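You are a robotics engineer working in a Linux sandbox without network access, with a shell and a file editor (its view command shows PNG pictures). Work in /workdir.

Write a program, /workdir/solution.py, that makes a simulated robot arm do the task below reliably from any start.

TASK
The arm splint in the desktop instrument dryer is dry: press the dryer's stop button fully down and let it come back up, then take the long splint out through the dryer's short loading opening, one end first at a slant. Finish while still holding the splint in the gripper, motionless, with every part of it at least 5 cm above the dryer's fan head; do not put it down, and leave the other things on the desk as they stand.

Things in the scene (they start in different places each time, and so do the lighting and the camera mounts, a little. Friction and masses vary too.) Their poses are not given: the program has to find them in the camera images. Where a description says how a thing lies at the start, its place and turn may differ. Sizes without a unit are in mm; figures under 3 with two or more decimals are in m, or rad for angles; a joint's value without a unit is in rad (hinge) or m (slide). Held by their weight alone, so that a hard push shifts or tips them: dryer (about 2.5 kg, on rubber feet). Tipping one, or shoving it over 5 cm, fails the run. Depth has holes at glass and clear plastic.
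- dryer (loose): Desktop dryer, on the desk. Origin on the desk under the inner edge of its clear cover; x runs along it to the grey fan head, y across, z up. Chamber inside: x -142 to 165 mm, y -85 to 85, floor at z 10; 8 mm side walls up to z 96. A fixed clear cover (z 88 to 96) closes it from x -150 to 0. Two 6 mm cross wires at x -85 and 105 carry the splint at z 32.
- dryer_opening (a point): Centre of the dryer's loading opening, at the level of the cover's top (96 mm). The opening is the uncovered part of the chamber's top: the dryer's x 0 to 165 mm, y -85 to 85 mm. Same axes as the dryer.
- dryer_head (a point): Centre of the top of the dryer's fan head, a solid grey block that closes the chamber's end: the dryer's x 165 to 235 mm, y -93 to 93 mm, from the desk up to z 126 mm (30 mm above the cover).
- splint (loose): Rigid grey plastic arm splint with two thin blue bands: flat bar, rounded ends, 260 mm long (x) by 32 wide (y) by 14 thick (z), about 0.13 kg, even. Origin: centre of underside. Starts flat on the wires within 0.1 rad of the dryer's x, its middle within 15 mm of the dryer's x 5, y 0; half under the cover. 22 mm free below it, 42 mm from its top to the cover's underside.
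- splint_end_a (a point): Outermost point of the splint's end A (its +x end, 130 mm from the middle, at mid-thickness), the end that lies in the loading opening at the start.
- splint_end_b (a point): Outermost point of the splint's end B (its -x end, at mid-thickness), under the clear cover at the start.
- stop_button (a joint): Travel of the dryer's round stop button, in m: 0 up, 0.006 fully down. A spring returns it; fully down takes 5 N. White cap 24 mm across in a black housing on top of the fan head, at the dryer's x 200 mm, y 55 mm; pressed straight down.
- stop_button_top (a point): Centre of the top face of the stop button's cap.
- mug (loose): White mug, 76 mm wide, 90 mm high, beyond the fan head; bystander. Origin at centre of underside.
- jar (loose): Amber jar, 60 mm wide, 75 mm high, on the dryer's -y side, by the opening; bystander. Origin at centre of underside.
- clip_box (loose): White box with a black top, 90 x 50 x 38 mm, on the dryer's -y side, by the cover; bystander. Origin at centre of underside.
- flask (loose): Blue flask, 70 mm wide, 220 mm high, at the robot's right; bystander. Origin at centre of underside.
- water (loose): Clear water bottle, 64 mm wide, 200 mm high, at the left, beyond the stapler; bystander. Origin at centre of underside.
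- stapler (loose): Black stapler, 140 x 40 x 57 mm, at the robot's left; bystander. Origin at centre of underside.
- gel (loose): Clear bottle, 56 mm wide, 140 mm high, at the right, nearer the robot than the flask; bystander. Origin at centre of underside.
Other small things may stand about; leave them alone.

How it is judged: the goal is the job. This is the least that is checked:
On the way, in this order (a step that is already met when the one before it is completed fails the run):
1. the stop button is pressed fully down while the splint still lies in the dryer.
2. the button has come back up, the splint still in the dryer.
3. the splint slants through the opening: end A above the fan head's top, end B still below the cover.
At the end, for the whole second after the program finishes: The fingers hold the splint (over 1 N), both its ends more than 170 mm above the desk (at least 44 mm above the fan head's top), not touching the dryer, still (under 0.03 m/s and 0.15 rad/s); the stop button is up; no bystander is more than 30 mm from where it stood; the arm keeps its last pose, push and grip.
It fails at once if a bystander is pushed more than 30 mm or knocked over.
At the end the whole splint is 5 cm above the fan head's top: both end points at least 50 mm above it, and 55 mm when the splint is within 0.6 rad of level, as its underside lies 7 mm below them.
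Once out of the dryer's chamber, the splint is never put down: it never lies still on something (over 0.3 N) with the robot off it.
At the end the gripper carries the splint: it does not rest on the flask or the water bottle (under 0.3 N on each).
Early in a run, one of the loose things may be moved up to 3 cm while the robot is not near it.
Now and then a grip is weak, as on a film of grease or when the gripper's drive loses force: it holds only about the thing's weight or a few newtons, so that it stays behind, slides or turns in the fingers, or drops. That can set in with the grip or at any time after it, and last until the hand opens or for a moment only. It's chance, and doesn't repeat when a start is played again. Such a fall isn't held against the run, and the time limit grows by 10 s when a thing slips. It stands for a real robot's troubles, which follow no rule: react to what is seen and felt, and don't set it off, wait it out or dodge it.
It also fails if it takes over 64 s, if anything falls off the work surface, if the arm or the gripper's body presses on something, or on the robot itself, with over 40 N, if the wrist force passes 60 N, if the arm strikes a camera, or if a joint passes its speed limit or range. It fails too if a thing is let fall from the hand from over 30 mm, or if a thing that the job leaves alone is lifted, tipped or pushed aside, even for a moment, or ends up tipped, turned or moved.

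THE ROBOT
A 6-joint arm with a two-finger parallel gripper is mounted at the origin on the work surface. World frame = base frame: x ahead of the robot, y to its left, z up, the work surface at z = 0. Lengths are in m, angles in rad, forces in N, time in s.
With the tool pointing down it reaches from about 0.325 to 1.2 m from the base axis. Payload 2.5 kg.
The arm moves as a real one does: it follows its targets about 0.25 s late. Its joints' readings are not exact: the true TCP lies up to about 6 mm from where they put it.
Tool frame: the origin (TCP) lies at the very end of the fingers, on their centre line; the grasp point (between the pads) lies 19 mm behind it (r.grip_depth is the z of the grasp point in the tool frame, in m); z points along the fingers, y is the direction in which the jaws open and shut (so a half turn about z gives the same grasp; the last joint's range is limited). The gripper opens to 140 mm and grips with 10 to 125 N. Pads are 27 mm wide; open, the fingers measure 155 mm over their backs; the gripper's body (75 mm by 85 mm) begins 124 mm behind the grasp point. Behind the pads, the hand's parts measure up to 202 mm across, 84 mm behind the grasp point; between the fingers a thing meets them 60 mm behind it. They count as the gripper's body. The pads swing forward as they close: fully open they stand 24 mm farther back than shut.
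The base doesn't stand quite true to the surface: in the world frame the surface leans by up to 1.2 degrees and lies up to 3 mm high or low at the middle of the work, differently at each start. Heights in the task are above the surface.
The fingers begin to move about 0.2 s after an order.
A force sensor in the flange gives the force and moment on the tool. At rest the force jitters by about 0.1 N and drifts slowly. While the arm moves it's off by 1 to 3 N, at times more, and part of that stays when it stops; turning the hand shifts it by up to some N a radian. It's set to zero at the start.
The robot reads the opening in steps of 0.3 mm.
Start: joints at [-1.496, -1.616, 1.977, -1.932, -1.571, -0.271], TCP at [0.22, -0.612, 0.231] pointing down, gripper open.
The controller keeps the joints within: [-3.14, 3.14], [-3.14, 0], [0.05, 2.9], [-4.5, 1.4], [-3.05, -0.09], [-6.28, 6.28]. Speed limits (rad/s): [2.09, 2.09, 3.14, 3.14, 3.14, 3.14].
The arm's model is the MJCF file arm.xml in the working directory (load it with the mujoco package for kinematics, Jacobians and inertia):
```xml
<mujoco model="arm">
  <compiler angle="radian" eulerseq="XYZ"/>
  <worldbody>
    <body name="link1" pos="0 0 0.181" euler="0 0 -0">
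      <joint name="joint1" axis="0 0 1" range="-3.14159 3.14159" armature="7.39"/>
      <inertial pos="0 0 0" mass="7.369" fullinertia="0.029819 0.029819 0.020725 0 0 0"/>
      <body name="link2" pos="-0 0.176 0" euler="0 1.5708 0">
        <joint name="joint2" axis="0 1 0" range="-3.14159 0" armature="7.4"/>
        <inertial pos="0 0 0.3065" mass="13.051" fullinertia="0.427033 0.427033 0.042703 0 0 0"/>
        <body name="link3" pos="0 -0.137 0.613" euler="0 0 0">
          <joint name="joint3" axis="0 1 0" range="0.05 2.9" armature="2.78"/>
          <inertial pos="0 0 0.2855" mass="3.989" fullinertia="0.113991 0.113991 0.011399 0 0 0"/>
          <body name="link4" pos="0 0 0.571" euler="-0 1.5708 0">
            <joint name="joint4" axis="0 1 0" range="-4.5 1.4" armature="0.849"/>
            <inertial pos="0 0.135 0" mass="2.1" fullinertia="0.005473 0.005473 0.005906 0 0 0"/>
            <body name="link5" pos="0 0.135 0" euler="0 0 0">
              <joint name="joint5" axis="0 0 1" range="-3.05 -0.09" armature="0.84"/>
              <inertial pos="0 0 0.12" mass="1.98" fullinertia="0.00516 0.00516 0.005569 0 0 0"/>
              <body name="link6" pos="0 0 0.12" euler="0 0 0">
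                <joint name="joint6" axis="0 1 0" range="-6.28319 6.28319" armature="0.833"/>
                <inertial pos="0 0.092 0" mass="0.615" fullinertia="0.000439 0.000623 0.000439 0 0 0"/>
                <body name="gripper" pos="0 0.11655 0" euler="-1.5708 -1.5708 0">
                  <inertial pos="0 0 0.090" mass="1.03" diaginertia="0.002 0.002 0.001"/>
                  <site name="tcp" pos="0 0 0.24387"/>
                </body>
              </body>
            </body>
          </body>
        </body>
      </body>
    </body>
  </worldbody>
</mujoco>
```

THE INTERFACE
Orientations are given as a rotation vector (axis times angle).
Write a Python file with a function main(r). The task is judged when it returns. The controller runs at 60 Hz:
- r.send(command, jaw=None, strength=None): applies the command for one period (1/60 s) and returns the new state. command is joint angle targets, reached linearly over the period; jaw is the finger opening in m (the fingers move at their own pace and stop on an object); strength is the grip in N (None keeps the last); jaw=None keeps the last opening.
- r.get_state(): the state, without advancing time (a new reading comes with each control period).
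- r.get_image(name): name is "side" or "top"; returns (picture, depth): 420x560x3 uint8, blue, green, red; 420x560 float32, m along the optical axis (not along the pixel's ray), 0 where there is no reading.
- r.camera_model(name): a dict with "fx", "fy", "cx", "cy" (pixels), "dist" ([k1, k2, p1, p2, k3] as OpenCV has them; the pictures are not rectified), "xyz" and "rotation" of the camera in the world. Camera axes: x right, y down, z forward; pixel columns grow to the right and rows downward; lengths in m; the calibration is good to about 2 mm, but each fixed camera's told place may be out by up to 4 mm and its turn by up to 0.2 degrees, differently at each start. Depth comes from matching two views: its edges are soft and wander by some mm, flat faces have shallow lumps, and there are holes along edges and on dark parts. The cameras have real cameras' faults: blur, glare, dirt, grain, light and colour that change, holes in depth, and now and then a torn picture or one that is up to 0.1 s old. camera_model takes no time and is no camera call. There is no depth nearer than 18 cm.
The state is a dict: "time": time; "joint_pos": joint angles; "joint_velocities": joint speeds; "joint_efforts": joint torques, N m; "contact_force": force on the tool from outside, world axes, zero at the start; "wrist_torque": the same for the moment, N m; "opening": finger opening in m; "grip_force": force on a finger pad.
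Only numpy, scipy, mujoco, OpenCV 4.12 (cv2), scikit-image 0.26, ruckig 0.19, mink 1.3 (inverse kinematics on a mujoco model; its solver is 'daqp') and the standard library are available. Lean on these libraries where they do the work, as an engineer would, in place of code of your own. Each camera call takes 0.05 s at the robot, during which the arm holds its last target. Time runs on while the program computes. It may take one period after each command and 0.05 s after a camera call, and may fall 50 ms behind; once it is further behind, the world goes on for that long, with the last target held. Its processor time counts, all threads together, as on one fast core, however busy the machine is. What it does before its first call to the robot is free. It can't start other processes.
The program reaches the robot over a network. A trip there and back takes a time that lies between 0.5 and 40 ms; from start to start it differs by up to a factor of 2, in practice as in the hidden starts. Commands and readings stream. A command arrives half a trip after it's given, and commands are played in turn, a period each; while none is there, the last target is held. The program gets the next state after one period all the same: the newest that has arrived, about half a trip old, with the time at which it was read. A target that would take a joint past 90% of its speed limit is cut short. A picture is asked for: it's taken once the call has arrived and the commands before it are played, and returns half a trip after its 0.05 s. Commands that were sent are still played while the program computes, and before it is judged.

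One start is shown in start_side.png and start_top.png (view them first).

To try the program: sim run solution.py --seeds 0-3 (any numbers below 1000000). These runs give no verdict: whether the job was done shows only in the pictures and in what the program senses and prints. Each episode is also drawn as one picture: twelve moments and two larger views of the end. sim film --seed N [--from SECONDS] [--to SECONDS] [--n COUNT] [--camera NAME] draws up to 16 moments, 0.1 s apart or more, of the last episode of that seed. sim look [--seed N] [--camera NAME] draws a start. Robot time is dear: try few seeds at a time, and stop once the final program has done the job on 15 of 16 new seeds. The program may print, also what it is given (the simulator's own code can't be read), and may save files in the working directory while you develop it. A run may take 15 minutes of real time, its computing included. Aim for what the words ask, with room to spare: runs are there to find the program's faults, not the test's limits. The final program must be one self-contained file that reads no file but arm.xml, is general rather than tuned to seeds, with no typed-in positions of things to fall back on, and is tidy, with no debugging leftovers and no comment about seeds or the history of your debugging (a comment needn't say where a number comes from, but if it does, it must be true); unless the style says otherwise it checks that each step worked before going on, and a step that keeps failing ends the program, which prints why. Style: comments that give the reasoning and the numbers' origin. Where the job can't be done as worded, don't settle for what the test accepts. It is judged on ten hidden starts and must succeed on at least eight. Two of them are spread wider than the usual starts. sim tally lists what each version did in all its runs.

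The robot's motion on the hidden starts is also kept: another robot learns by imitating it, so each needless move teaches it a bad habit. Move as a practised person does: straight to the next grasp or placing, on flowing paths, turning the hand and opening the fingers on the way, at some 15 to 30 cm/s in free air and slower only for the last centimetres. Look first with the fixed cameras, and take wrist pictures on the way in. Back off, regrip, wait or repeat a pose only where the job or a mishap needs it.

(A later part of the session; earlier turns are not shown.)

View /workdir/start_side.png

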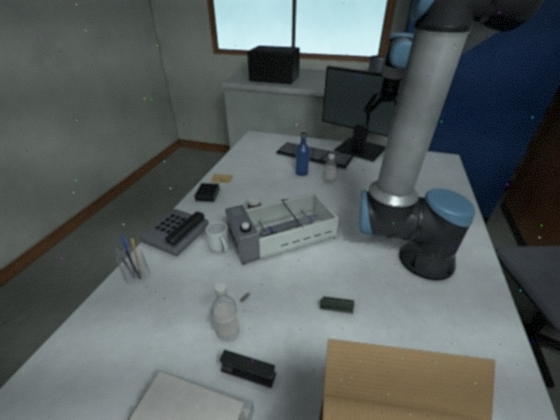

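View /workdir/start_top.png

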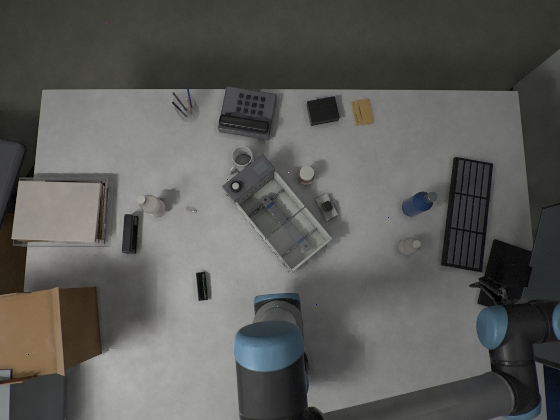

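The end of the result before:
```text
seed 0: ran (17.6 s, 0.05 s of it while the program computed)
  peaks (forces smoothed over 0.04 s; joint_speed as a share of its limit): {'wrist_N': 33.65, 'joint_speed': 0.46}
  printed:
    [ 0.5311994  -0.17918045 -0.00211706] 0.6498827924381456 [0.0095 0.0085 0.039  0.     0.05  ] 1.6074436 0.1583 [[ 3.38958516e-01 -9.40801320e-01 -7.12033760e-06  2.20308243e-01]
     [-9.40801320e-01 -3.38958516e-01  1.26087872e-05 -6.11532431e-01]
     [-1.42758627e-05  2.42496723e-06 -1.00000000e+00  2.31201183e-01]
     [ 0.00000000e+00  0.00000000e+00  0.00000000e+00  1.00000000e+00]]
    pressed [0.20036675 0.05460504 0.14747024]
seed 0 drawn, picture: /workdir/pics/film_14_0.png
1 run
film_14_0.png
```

View /workdir/pics/film_14_0.png

```bash
cd /workdir; cp data/run.pkl data/run0.pkl; python -c "import matplotlib" ; cat > an.py <<'E'
import pickle,numpy as np,cv2,sys
d=pickle.load(open('data/run.pkl','rb'));Di=np.linalg.inv(d['dryer'])
np.set_printoptions(suppress=True,linewidth=200)
for i,(s,T,A,q) in enumerate(d['log']):
    if i%6==0: print(i,round(s['time'],2),((Di@T)[:3,3]*1e3).round(1),((Di@A)[:3,3]*1e3).round(1),(Di[:3,:3]@s['contact_force']).round(1),(Di[:3,:3]@s['wrist_torque']).round(2),round(s['opening']*1e3,1),round(s['grip_force'],1))
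r=[]
for tag,i,t,s in d['pics']:
    r.append(np.vstack([cv2.resize(t[0][80:300,200:400],None,fx=2,fy=2,interpolation=2),cv2.resize(s[0][70:290,170:370],None,fx=2,fy=2,interpolation=2)]))
cv2.imwrite('a.png',np.vstack([np.hstack(r[:3]),np.hstack(r[3:6])]))
E
python an.py
```

View /workdir/a.png

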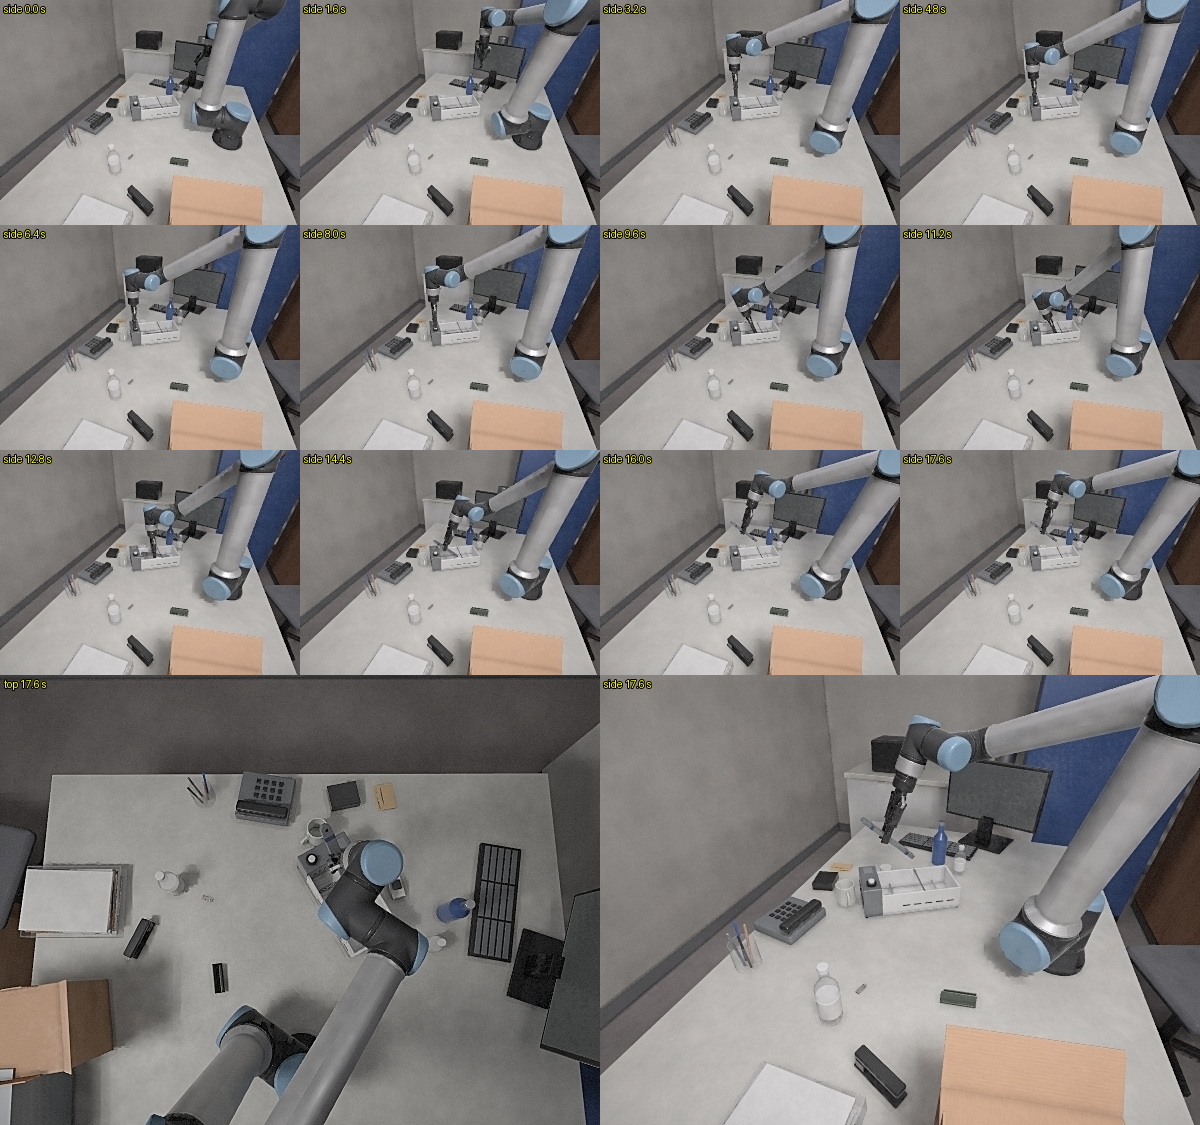

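```text
0 0.17 [-479.8 -225.2  238.1] [-480.3 -225.5  237.6] [0.1 0.1 0. ] [0.01 0.   0.  ] 140.0 0.0
6 0.28 [-476.3 -223.8  241. ] [-480.1 -225.4  237.8] [-0.3 -0.3 -0.2] [-0.01  0.04  0.01] 140.0 0.0
12 0.38 [-466.6 -219.8  248.9] [-478.8 -224.8  238.9] [-0.9  0.1 -0. ] [-0.05  0.09 -0.  ] 137.8 0.0
18 0.47 [-450.5 -213.2  260.5] [-474.6 -223.   242.2] [-0.9 -0.7 -1.8] [-0.05  0.13  0.  ] 113.4 0.0
24 0.57 [-427.7 -203.8  274.8] [-465.8 -219.5  248.9] [-1.4  0.8 -2.3] [-0.04  0.15  0.01] 88.5 0.0
30 0.68 [-399.9 -192.3  289.1] [-451.2 -213.8  258.9] [-2.2  0.7 -0.6] [-0.05  0.17 -0.  ] 63.5 0.0
36 0.78 [-371.8 -180.7  300.9] [-430.9 -205.9  271.2] [-1.7  0.5  0.5] [-0.04  0.11  0.  ] 38.6 0.0
42 0.88 [-343.7 -169.1  310.4] [-406.7 -196.4  284. ] [-0.2 -0.6 -0.6] [-0.04  0.04  0.  ] 13.6 0.0
48 0.97 [-315.8 -157.6  318. ] [-380.3 -185.8  295.6] [-0.6 -0.8 -0.4] [-0.05  0.    0.  ] 0.0 0.0
54 1.07 [-288.1 -146.2  323.9] [-353.  -174.8  305.6] [ 1.5 -0.4  0.3] [-0.06 -0.02 -0.01] 0.0 0.0
60 1.18 [-260.6 -134.9  328.4] [-325.4 -163.5  313.8] [ 1.6 -3.   0.2] [-0.08 -0.07 -0.  ] 0.0 0.0
66 1.27 [-233.3 -123.6  331.6] [-297.8 -152.1  320.5] [ 1.6 -2.7  0.4] [-0.1  -0.08 -0.01] 0.0 0.0
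72 1.38 [-206.1 -112.4  333.7] [-270.3 -140.8  325.6] [ 3.2 -2.5 -1.4] [-0.14 -0.08 -0.01] 0.0 0.0
78 1.48 [-178.9 -101.2  334.9] [-243.  -129.5  329.4] [ 3.2 -4.3  0.3] [-0.16 -0.1   0.  ] 0.0 0.0
84 1.57 [-151.7  -90.   335.1] [-215.8 -118.2  332. ] [ 3.1 -4.9  0.1] [-0.2  -0.12 -0.01] 0.0 0.0
90 1.68 [-124.3  -78.7  334.6] [-188.6 -107.   333.6] [ 3.  -6.9  0.1] [-0.24 -0.12  0.01] 0.0 0.0
96 1.77 [-96.6 -67.3 333.2] [-161.4  -95.8  334.3] [ 3.9 -6.4 -0.4] [-0.29 -0.13  0.01] 0.0 0.0
102 1.88 [-68.6 -55.7 331. ] [-134.   -84.5  334.1] [ 4.1 -8.9  0. ] [-0.32 -0.13  0.02] 0.0 0.0
108 1.98 [-40.1 -44.  327.9] [-106.4  -73.1  333.1] [  3.3 -10.4   0.2] [-0.35 -0.14  0.03] 0.0 0.0
114 2.08 [-11.  -32.  323.8] [-78.5 -61.7 331.2] [  3.3 -10.6  -0.1] [-0.38 -0.1   0.03] 0.0 0.0
120 2.17 [ 18.6 -19.8 318.4] [-50.1 -50.1 328.4] [  2.3 -10.8   0.1] [-0.42 -0.1   0.03] 0.0 0.0
126 2.38 [ 48.7  -7.4 311.1] [  2.3 -28.  320.7] [  2.6 -12.2  -0.2] [-0.4  -0.2   0.03] 0.0 0.0
132 2.48 [ 79.    5.1 301.6] [ 21.6 -19.8 317.1] [  1.7 -12.9   0. ] [-0.52  0.01  0.05] 0.0 0.0
138 2.58 [108.9  17.5 289.2] [ 44.7 -10.5 311.5] [  1.4 -13.8   0.9] [-0.53  0.    0.06] 0.0 0.0
144 2.67 [137.4  29.2 272.9] [ 71.    0.  303.1] [  2.7 -13.7   0.1] [-0.5  -0.04  0.06] 0.0 0.0
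150 2.77 [162.9  39.7 251.9] [ 98.8  11.1 291.6] [  3.4 -13.8  -0.9] [-0.5  -0.09  0.05] 0.0 0.0
156 2.88 [183.3  48.1 225.3] [126.2  22.2 276.3] [  2.8 -14.7   0.7] [-0.5  -0.15  0.05] 0.0 0.0
162 2.98 [194.6  52.8 199.1] [151.2  32.4 256.5] [  3.4 -14.1   0.7] [-0.46 -0.21  0.06] 0.0 0.0
168 3.08 [198.9  54.5 178.5] [171.3  40.9 233.2] [  4.1 -12.9   0.8] [-0.45 -0.25  0.06] 0.0 0.0
174 3.17 [199.9  55.  165.5] [184.8  47.1 209.8] [  3.  -13.7  -1. ] [-0.46 -0.23  0.05] 0.0 0.0
180 3.27 [200.   55.  160.7] [192.5  50.9 189.9] [  3.2 -13.9  -0.3] [-0.48 -0.17  0.06] 0.0 0.0
186 3.48 [200.  55. 160.] [198.4  54.2 167.2] [  2.6 -13.3  -0.4] [-0.49 -0.1   0.05] 0.0 0.0
192 3.58 [200.  55. 160.] [199.2  54.7 163.3] [  2.3 -14.   -0.3] [-0.5  -0.09  0.05] 0.0 0.0
198 3.68 [200.  55. 160.] [199.7  54.9 161.5] [  2.4 -14.   -0.2] [-0.51 -0.09  0.06] 0.0 0.0
204 3.78 [200.  55. 160.] [199.8  54.9 160.7] [  2.2 -14.3  -0.2] [-0.51 -0.09  0.06] 0.0 0.0
210 3.88 [200.  55. 160.] [199.9  55.  160.3] [  2.3 -14.3  -0.1] [-0.52 -0.1   0.06] 0.0 0.0
216 3.98 [200.   55.  159.3] [200.   55.  160.1] [  2.3 -14.1   0. ] [-0.51 -0.08  0.05] 0.0 0.0
222 4.08 [200.   55.  158.5] [200.   55.  159.9] [  2.2 -14.1  -0. ] [-0.51 -0.08  0.06] 0.0 0.0
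228 4.18 [200.   55.  157.7] [200.   55.  159.4] [  2.3 -14.2  -0.1] [-0.51 -0.08  0.06] 0.0 0.0
234 4.28 [200.   55.  156.9] [200.   55.  158.7] [  2.6 -14.1  -0.2] [-0.51 -0.09  0.06] 0.0 0.0
240 4.38 [200.   55.  156.1] [200.  55. 158.] [  2.2 -14.   -0.3] [-0.51 -0.09  0.05] 0.0 0.0
246 4.48 [200.   55.  155.3] [200.   55.  157.2] [  2.5 -13.9  -0.2] [-0.52 -0.08  0.07] 0.0 0.0
252 4.58 [200.   55.  154.5] [200.   55.  156.4] [  2.6 -14.2  -0. ] [-0.52 -0.09  0.06] 0.0 0.0
258 4.68 [200.   55.  153.7] [200.   55.  155.6] [  1.9 -14.2   0.4] [-0.51 -0.08  0.06] 0.0 0.0
264 4.78 [200.   55.  152.9] [200.   55.  154.8] [  2.2 -14.1  -0.2] [-0.53 -0.08  0.06] 0.0 0.0
270 4.88 [200.   55.  152.1] [200.   55.  154.1] [  1.8 -13.9   1.6] [-0.41  0.1   0.05] -0.0 0.7
276 4.98 [200.   55.  151.3] [200.   55.  153.3] [  1.8 -13.6   1.7] [-0.35  0.17  0.05] -0.0 0.9
282 5.08 [200.   55.  150.5] [200.   54.9 152.6] [  1.5 -13.6   2.2] [-0.31  0.21  0.05] -0.0 1.1
288 5.18 [200.   55.  149.7] [200.   54.9 151.8] [  1.1 -13.6   2.7] [-0.26  0.29  0.05] -0.0 1.4
294 5.28 [200.   55.  148.9] [200.1  54.9 151. ] [  1.2 -13.5   3.3] [-0.22  0.34  0.05] -0.0 1.6
300 5.38 [200.   55.  148.1] [200.1  54.9 150.3] [  1.2 -13.    3.9] [-0.16  0.4   0.05] -0.0 1.8
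306 5.48 [200.   55.  147.3] [200.1  54.9 149.5] [  0.8 -13.1   4.3] [-0.12  0.46  0.06] -0.0 2.0
312 5.58 [200.   55.  146.5] [200.1  54.9 148.7] [  0.7 -12.9   4.7] [-0.07  0.51  0.05] -0.0 2.3
318 5.68 [200.   55.  145.9] [200.1  54.9 148. ] [ -1.1 -11.2  11.4] [0.6  1.26 0.04] 0.0 5.5
324 5.78 [200.   55.  145.9] [200.2  54.7 147.7] [-5.2 -7.7 20.5] [1.91 2.74 0.04] 0.0 10.2
330 5.88 [200.   55.  145.9] [200.3  54.7 147.6] [-7.3 -5.6 25.6] [2.65 3.58 0.03] 0.0 12.7
336 5.98 [200.   55.  145.9] [200.3  54.6 147.5] [-8.6 -4.5 27.9] [3.01 3.99 0.02] 0.0 13.9
342 6.08 [200.   55.  145.9] [200.4  54.6 147.5] [-8.9 -4.  28.8] [3.18 4.18 0.03] 0.0 14.4
348 6.18 [200.   55.  145.9] [200.4  54.6 147.5] [-9.2 -3.8 29.5] [3.25 4.27 0.02] 0.0 14.7
354 6.38 [200.  55. 146.] [200.4  54.6 147.5] [-9.3 -3.7 29.7] [3.3  4.33 0.02] 0.0 14.8
360 6.48 [200.  55. 147.] [200.4  54.6 147.5] [-9.  -4.  28.6] [3.17 4.19 0.03] 0.0 14.3
366 6.58 [200.  55. 148.] [200.3  54.7 147.7] [-6.7 -6.2 22.7] [2.4  3.38 0.03] 0.0 11.3
372 6.68 [200.  55. 149.] [200.2  54.8 147.9] [-3.1 -9.4 13.4] [1.25 2.08 0.04] 0.0 6.7
378 6.78 [200.  55. 150.] [200.1  54.9 148.3] [  0.3 -12.3   4.5] [0.03 0.69 0.06] -0.0 2.4
384 6.88 [200.  55. 151.] [200.   54.9 149. ] [  0.7 -12.5   4.3] [-0.04  0.62  0.05] -0.0 2.2
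390 6.98 [200.  55. 152.] [200.   54.9 149.9] [  0.6 -12.6   3.8] [-0.11  0.58  0.05] -0.0 1.9
396 7.08 [200.  55. 153.] [200.   54.9 150.9] [  0.9 -13.1   2.9] [-0.2   0.52  0.05] -0.0 1.6
402 7.18 [200.  55. 154.] [200.   54.9 151.8] [  0.9 -12.9   2.6] [-0.28  0.46  0.05] -0.0 1.3
408 7.28 [200.  55. 155.] [200.   54.9 152.8] [  1.6 -13.5   1.7] [-0.34  0.39  0.06] -0.0 1.1
414 7.38 [200.  55. 156.] [200.   54.9 153.7] [  1.4 -14.    1.2] [-0.41  0.33  0.06] -0.0 0.8
420 7.48 [200.  55. 157.] [200.   55.  154.7] [  2.8 -14.3  -0.6] [-0.52 -0.1   0.06] -0.0 0.0
426 7.58 [200.  55. 158.] [200.   55.  155.7] [  3.1 -14.3  -0.6] [-0.52 -0.1   0.06] -0.0 0.0
432 7.68 [200.  55. 159.] [200.   55.  156.7] [  2.6 -14.   -0.4] [-0.51 -0.1   0.06] -0.0 0.0
438 7.78 [199.8  54.9 162. ] [200.   55.  157.7] [  3.3 -13.9  -0.9] [-0.5  -0.11  0.06] -0.0 0.0
444 7.88 [195.6  53.5 171.2] [199.9  55.  159.2] [  2.9 -14.1  -0.4] [-0.51 -0.12  0.06] -0.0 0.0
450 7.98 [181.   48.4 179.3] [198.4  54.6 163.2] [  2.5 -13.8  -0.8] [-0.48 -0.17  0.06] 18.3 0.0
456 8.08 [160.4  41.4 181.3] [192.6  52.4 169.5] [  3.6 -13.2   0.1] [-0.45 -0.21  0.06] 43.3 0.0
462 8.18 [140.5  34.8 179. ] [180.7  48.1 174.9] [  2.8 -13.3   0.3] [-0.47 -0.21  0.07] 59.7 0.0
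468 8.28 [121.4  28.7 173.9] [164.7  42.6 177.2] [  3.1 -14.   -0.5] [-0.48 -0.27  0.1 ] 60.0 0.0
474 8.38 [102.9  23.1 165.9] [146.9  36.7 176.2] [  1.7 -13.7   0.2] [-0.46 -0.39  0.12] 60.0 0.0
480 8.48 [ 85.   18.2 153.9] [128.5  30.9 172.1] [  2.  -14.1  -0.4] [-0.47 -0.55  0.15] 60.0 0.0
486 8.58 [ 68.8  14.4 137.1] [110.2  25.4 164.9] [  2.5 -13.9  -2.8] [-0.44 -0.71  0.18] 60.0 0.0
492 8.68 [ 56.3  12.2 118.7] [ 92.8  20.4 154.1] [  2.2 -14.5  -3.2] [-0.42 -0.86  0.19] 60.0 0.0
498 8.78 [ 47.5  11.1 102.7] [ 77.1  16.4 139.7] [  3.5 -14.5  -2.9] [-0.42 -0.9   0.22] 60.0 0.0
504 8.88 [41.  10.4 89.1] [ 64.1  13.6 124.2] [  1.5 -13.6  -4.1] [-0.4  -0.93  0.22] 60.0 0.0
510 8.98 [36.  10.  77.9] [ 53.8  11.9 109.1] [  1.  -14.   -2.6] [-0.4  -0.94  0.22] 60.0 0.0
516 9.08 [32.1  9.7 68.6] [45.8 10.8 95.4] [  0.3 -13.8  -3. ] [-0.39 -0.96  0.22] 60.0 0.0
522 9.18 [28.9  9.5 60.9] [39.6 10.2 83.6] [  1.4 -14.   -3.3] [-0.38 -0.97  0.23] 60.0 0.0
528 9.28 [26.3  9.4 54.6] [34.8  9.8 73.5] [  1.7 -13.9  -3.3] [-0.39 -0.97  0.22] 60.0 0.0
534 9.38 [24.2  9.2 49.5] [31.   9.6 65.2] [  1.7 -13.7  -3.6] [-0.37 -0.99  0.22] 60.0 0.0
540 9.48 [22.5  9.2 45.3] [28.   9.4 58.2] [  1.6 -14.   -3.4] [-0.38 -0.99  0.22] 60.0 0.0
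546 9.58 [21.   9.1 41.5] [25.5  9.3 52.4] [  1.6 -13.7  -3.3] [-0.37 -0.97  0.21] 60.0 0.0
552 9.68 [19.5  9.  37.8] [23.5  9.2 47.6] [  1.6 -14.3  -3.2] [-0.39 -0.96  0.22] 60.0 0.0
558 9.78 [18.   8.9 34.1] [21.8  9.1 43.4] [  1.5 -13.9  -3.4] [-0.39 -0.97  0.22] 60.0 0.0
564 9.88 [16.6  8.9 30.4] [20.2  9.  39.4] [  1.4 -13.9  -3.3] [-0.38 -0.98  0.22] 60.0 0.0
570 9.98 [15.5  8.8 27.8] [18.7  8.9 35.6] [  1.2 -13.4  -3.5] [-0.39 -0.97  0.22] 60.0 0.0
576 10.08 [14.8  8.8 26. ] [17.3  8.9 32.1] [  2.1 -13.2  -3.5] [-0.36 -0.99  0.21] 60.0 0.0
582 10.18 [14.8  8.8 26. ] [16.2  8.8 29.4] [  2.  -13.5  -3.6] [-0.38 -1.    0.22] 60.0 0.0
588 10.28 [14.8  8.8 26. ] [15.5  8.8 27.7] [  1.8 -14.   -3.6] [-0.39 -0.99  0.22] 60.0 0.0
594 10.38 [14.8  8.8 26. ] [15.1  8.8 26.8] [  1.5 -13.7  -3.3] [-0.39 -0.98  0.22] 60.0 0.0
600 10.59 [14.8  8.8 26. ] [14.9  8.8 26.2] [  2.  -13.6  -3.2] [-0.38 -0.99  0.21] 60.0 0.0
606 10.69 [14.8  8.8 26. ] [14.8  8.8 26.1] [  1.9 -13.6  -3.1] [-0.38 -0.98  0.22] 60.0 0.0
612 10.79 [14.8  8.8 26. ] [14.8  8.8 26. ] [  1.7 -13.7  -3.4] [-0.38 -0.98  0.22] 37.6 0.0
618 10.89 [14.8  8.8 26. ] [14.9  8.5 26.3] [  1.9 -13.    2.1] [-0.23 -0.4   0.13] 29.7 59.3
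624 10.99 [14.8  8.8 26. ] [15.   8.5 26.3] [  1.9 -12.7   1.8] [-0.2  -0.39  0.11] 29.7 59.3
630 11.09 [14.8  8.8 26. ] [15.   8.5 26.3] [  2.1 -12.7   2. ] [-0.2  -0.38  0.12] 29.7 59.3
636 11.19 [14.8  8.8 26. ] [14.9  8.5 26.3] [  1.9 -12.8   2. ] [-0.19 -0.38  0.11] 29.7 59.3
642 11.29 [14.8  8.8 26. ] [15.   8.5 26.3] [  1.9 -12.9   1.8] [-0.19 -0.39  0.11] 29.7 59.3
648 11.39 [14.8  8.8 26. ] [15.   8.5 26.3] [  1.9 -12.9   2.1] [-0.19 -0.39  0.11] 29.7 59.3
654 11.49 [14.8  8.8 26. ] [15.   8.5 26.3] [  1.8 -12.8   2.1] [-0.2  -0.38  0.11] 29.7 59.3
660 11.69 [14.9  8.8 27.5] [14.9  8.5 26.3] [  1.9 -13.3   0.6] [-0.35 -0.61  0.17] 29.7 59.2
666 11.79 [15.   8.8 30.8] [14.8  8.8 26.6] [  1.9 -13.6  -5.2] [-0.35 -1.2   0.21] 29.7 58.8
672 11.89 [15.3  8.8 36.5] [14.8  8.9 27.9] [  2.  -14.3  -5.4] [-0.38 -1.21  0.22] 29.7 58.8
678 11.99 [16.8  8.8 45.1] [14.9  8.9 30.9] [  2.  -13.8  -5.7] [-0.38 -1.23  0.22] 29.7 58.8
684 12.09 [21.7  8.8 51.8] [15.6  8.9 36.2] [  2.6 -13.8  -5.5] [-0.37 -1.21  0.21] 29.7 58.8
690 12.19 [26.7  8.8 56.5] [17.7  8.9 42.5] [  1.9 -14.   -5.1] [-0.37 -1.12  0.21] 29.7 58.7
696 12.29 [30.5  8.8 60.5] [21.1  9.  48.3] [  2.  -13.3  -4.6] [-0.37 -0.99  0.19] 29.7 58.7
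702 12.39 [33.3  8.8 64.1] [24.9  9.  53.4] [  1.6 -13.1  -4.4] [-0.4  -0.85  0.16] 29.7 58.7
708 12.49 [35.9  8.8 67.2] [28.4  9.  57.9] [  2.6 -12.9  -3.3] [-0.42 -0.73  0.16] 29.7 58.7
714 12.59 [38.2  8.8 70.1] [31.5  9.  61.8] [  2.3 -13.   -3.1] [-0.41 -0.6   0.14] 29.7 58.7
720 12.69 [40.3  8.8 72.6] [34.4  8.9 65.3] [  1.8 -13.7  -2.9] [-0.41 -0.5   0.12] 29.7 58.7
726 12.79 [42.2  8.8 74.6] [36.9  9.  68.3] [  2.5 -13.1  -2.7] [-0.43 -0.42  0.11] 29.7 58.7
732 12.89 [44.1  8.8 76.1] [39.1  8.9 71. ] [  1.9 -13.9  -2.3] [-0.45 -0.34  0.1 ] 29.7 58.7
738 12.99 [45.9  8.8 77.3] [41.2  8.9 73.2] [  2.1 -14.3  -1.9] [-0.44 -0.28  0.08] 29.7 58.7
744 13.09 [47.6  8.8 78.1] [43.2  8.9 75. ] [  2.9 -13.6  -1.8] [-0.44 -0.24  0.08] 29.7 58.7
750 13.19 [49.8  8.8 78.8] [45.   8.9 76.3] [  2.7 -13.5  -1.5] [-0.45 -0.19  0.07] 29.7 58.7
756 13.29 [52.8  8.8 79.7] [47.   8.9 77.4] [  2.2 -14.   -2. ] [-0.45 -0.14  0.06] 29.7 58.7
762 13.39 [56.9  8.8 80.9] [49.3  8.9 78.3] [  2.6 -13.8  -1.3] [-0.45 -0.09  0.05] 29.7 58.7
768 13.49 [62.5  8.8 82.7] [52.3  8.9 79.2] [  2.  -12.9  -1.3] [-0.43 -0.04  0.04] 29.7 58.7
774 13.59 [70.   8.8 86.6] [56.3  8.9 80.4] [  2.6 -14.   -1.4] [-0.47  0.05  0.03] 29.7 58.7
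780 13.69 [77.2  8.8 92.6] [61.6  9.  82.5] [  2.9 -13.4  -0.6] [-0.46  0.13  0.01] 29.7 58.7
786 13.79 [84.   8.8 99.6] [67.9  9.  86. ] [  1.7 -14.1   0.2] [-0.45  0.21 -0.01] 29.7 58.7
792 13.89 [ 92.    8.8 107.8] [74.7  9.  91. ] [  2.5 -13.5  -0.1] [-0.45  0.33 -0.02] 29.7 58.7
798 13.99 [101.3   8.8 117.4] [81.8  9.1 97.3] [  2.  -13.1   1.7] [-0.45  0.48 -0.04] 29.7 58.7
804 14.09 [114.3   8.8 130.5] [ 89.8   9.1 105. ] [  1.2 -13.    1.5] [-0.47  0.69 -0.07] 29.7 58.7
810 14.19 [127.4   8.8 143.6] [ 99.4   9.1 114.6] [  1.2 -13.7   0.9] [-0.47  0.86 -0.08] 29.7 58.7
816 14.29 [136.4   8.8 158.5] [110.7   8.8 126.2] [  2.3 -13.4   1.8] [-0.47  0.83 -0.1 ] 29.7 58.7
822 14.39 [136.6   8.8 176. ] [121.7   8.6 139.1] [  2.8 -14.3   1.4] [-0.47  0.74 -0.1 ] 29.7 58.7
828 14.49 [136.6   8.8 195.5] [129.1   8.5 153.9] [  3.2 -13.3   1.8] [-0.46  0.74 -0.1 ] 29.7 58.7
834 14.59 [136.6   8.8 215.5] [133.1   8.4 170.6] [  3.1 -13.6   1.1] [-0.47  0.8  -0.11] 29.7 58.7
840 14.69 [136.6   8.8 235.4] [135.1   8.3 188.9] [  2.6 -13.7   1.5] [-0.46  0.8  -0.11] 29.7 58.7
846 14.79 [136.6   8.8 254.7] [136.1   8.2 208.1] [  2.5 -14.    2.3] [-0.48  0.81 -0.1 ] 29.7 58.7
852 14.89 [136.6   8.8 269.6] [136.5   8.1 227.5] [  1.9 -14.2   1.6] [-0.47  0.8  -0.1 ] 29.7 58.7
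858 14.99 [136.6   8.8 279.6] [136.7   8.1 245.7] [  2.  -13.5   2.5] [-0.46  0.79 -0.11] 29.7 58.7
864 15.09 [136.6   8.8 284.3] [136.8   8.1 260.8] [  2.2 -12.7   2.9] [-0.47  0.78 -0.11] 29.7 58.7
870 15.19 [136.6   8.8 285.2] [136.8   8.3 271.9] [  3.3 -13.7   3.3] [-0.47  0.76 -0.1 ] 29.7 58.7
876 15.29 [136.6   8.8 285.2] [136.7   8.5 278.6] [  2.7 -13.5   2.2] [-0.47  0.79 -0.11] 29.7 58.7
882 15.39 [136.6   8.8 285.2] [136.6   8.7 282. ] [  2.3 -14.1   2.1] [-0.46  0.81 -0.11] 29.7 58.7
888 15.49 [136.6   8.8 285.2] [136.6   8.7 283.7] [  2.1 -13.6   1.9] [-0.46  0.83 -0.11] 29.7 58.7
894 15.59 [136.6   8.8 285.2] [136.5   8.8 284.4] [  2.2 -14.    1.9] [-0.47  0.82 -0.11] 29.7 58.7
900 15.69 [136.6   8.8 285.2] [136.5   8.8 284.8] [  2.5 -13.9   1.5] [-0.47  0.82 -0.1 ] 29.7 58.7
906 15.79 [136.6   8.8 285.2] [136.5   8.8 284.9] [  2.9 -13.9   1.5] [-0.47  0.82 -0.11] 29.7 58.7
912 15.89 [136.6   8.8 285.2] [136.5   8.8 285. ] [  2.7 -13.9   1.7] [-0.47  0.82 -0.11] 29.7 58.7
918 15.99 [136.6   8.8 285.2] [136.5   8.8 285. ] [  2.5 -13.7   1.7] [-0.46  0.81 -0.1 ] 29.7 58.7
924 16.09 [136.6   8.8 285.2] [136.5   8.8 285. ] [  2.6 -13.8   1.8] [-0.47  0.82 -0.11] 29.7 58.7
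Traceback (most recent call last):
  File "<string>", line 1, in <module>
    import matplotlib
ModuleNotFoundError: No module named 'matplotlib'
```

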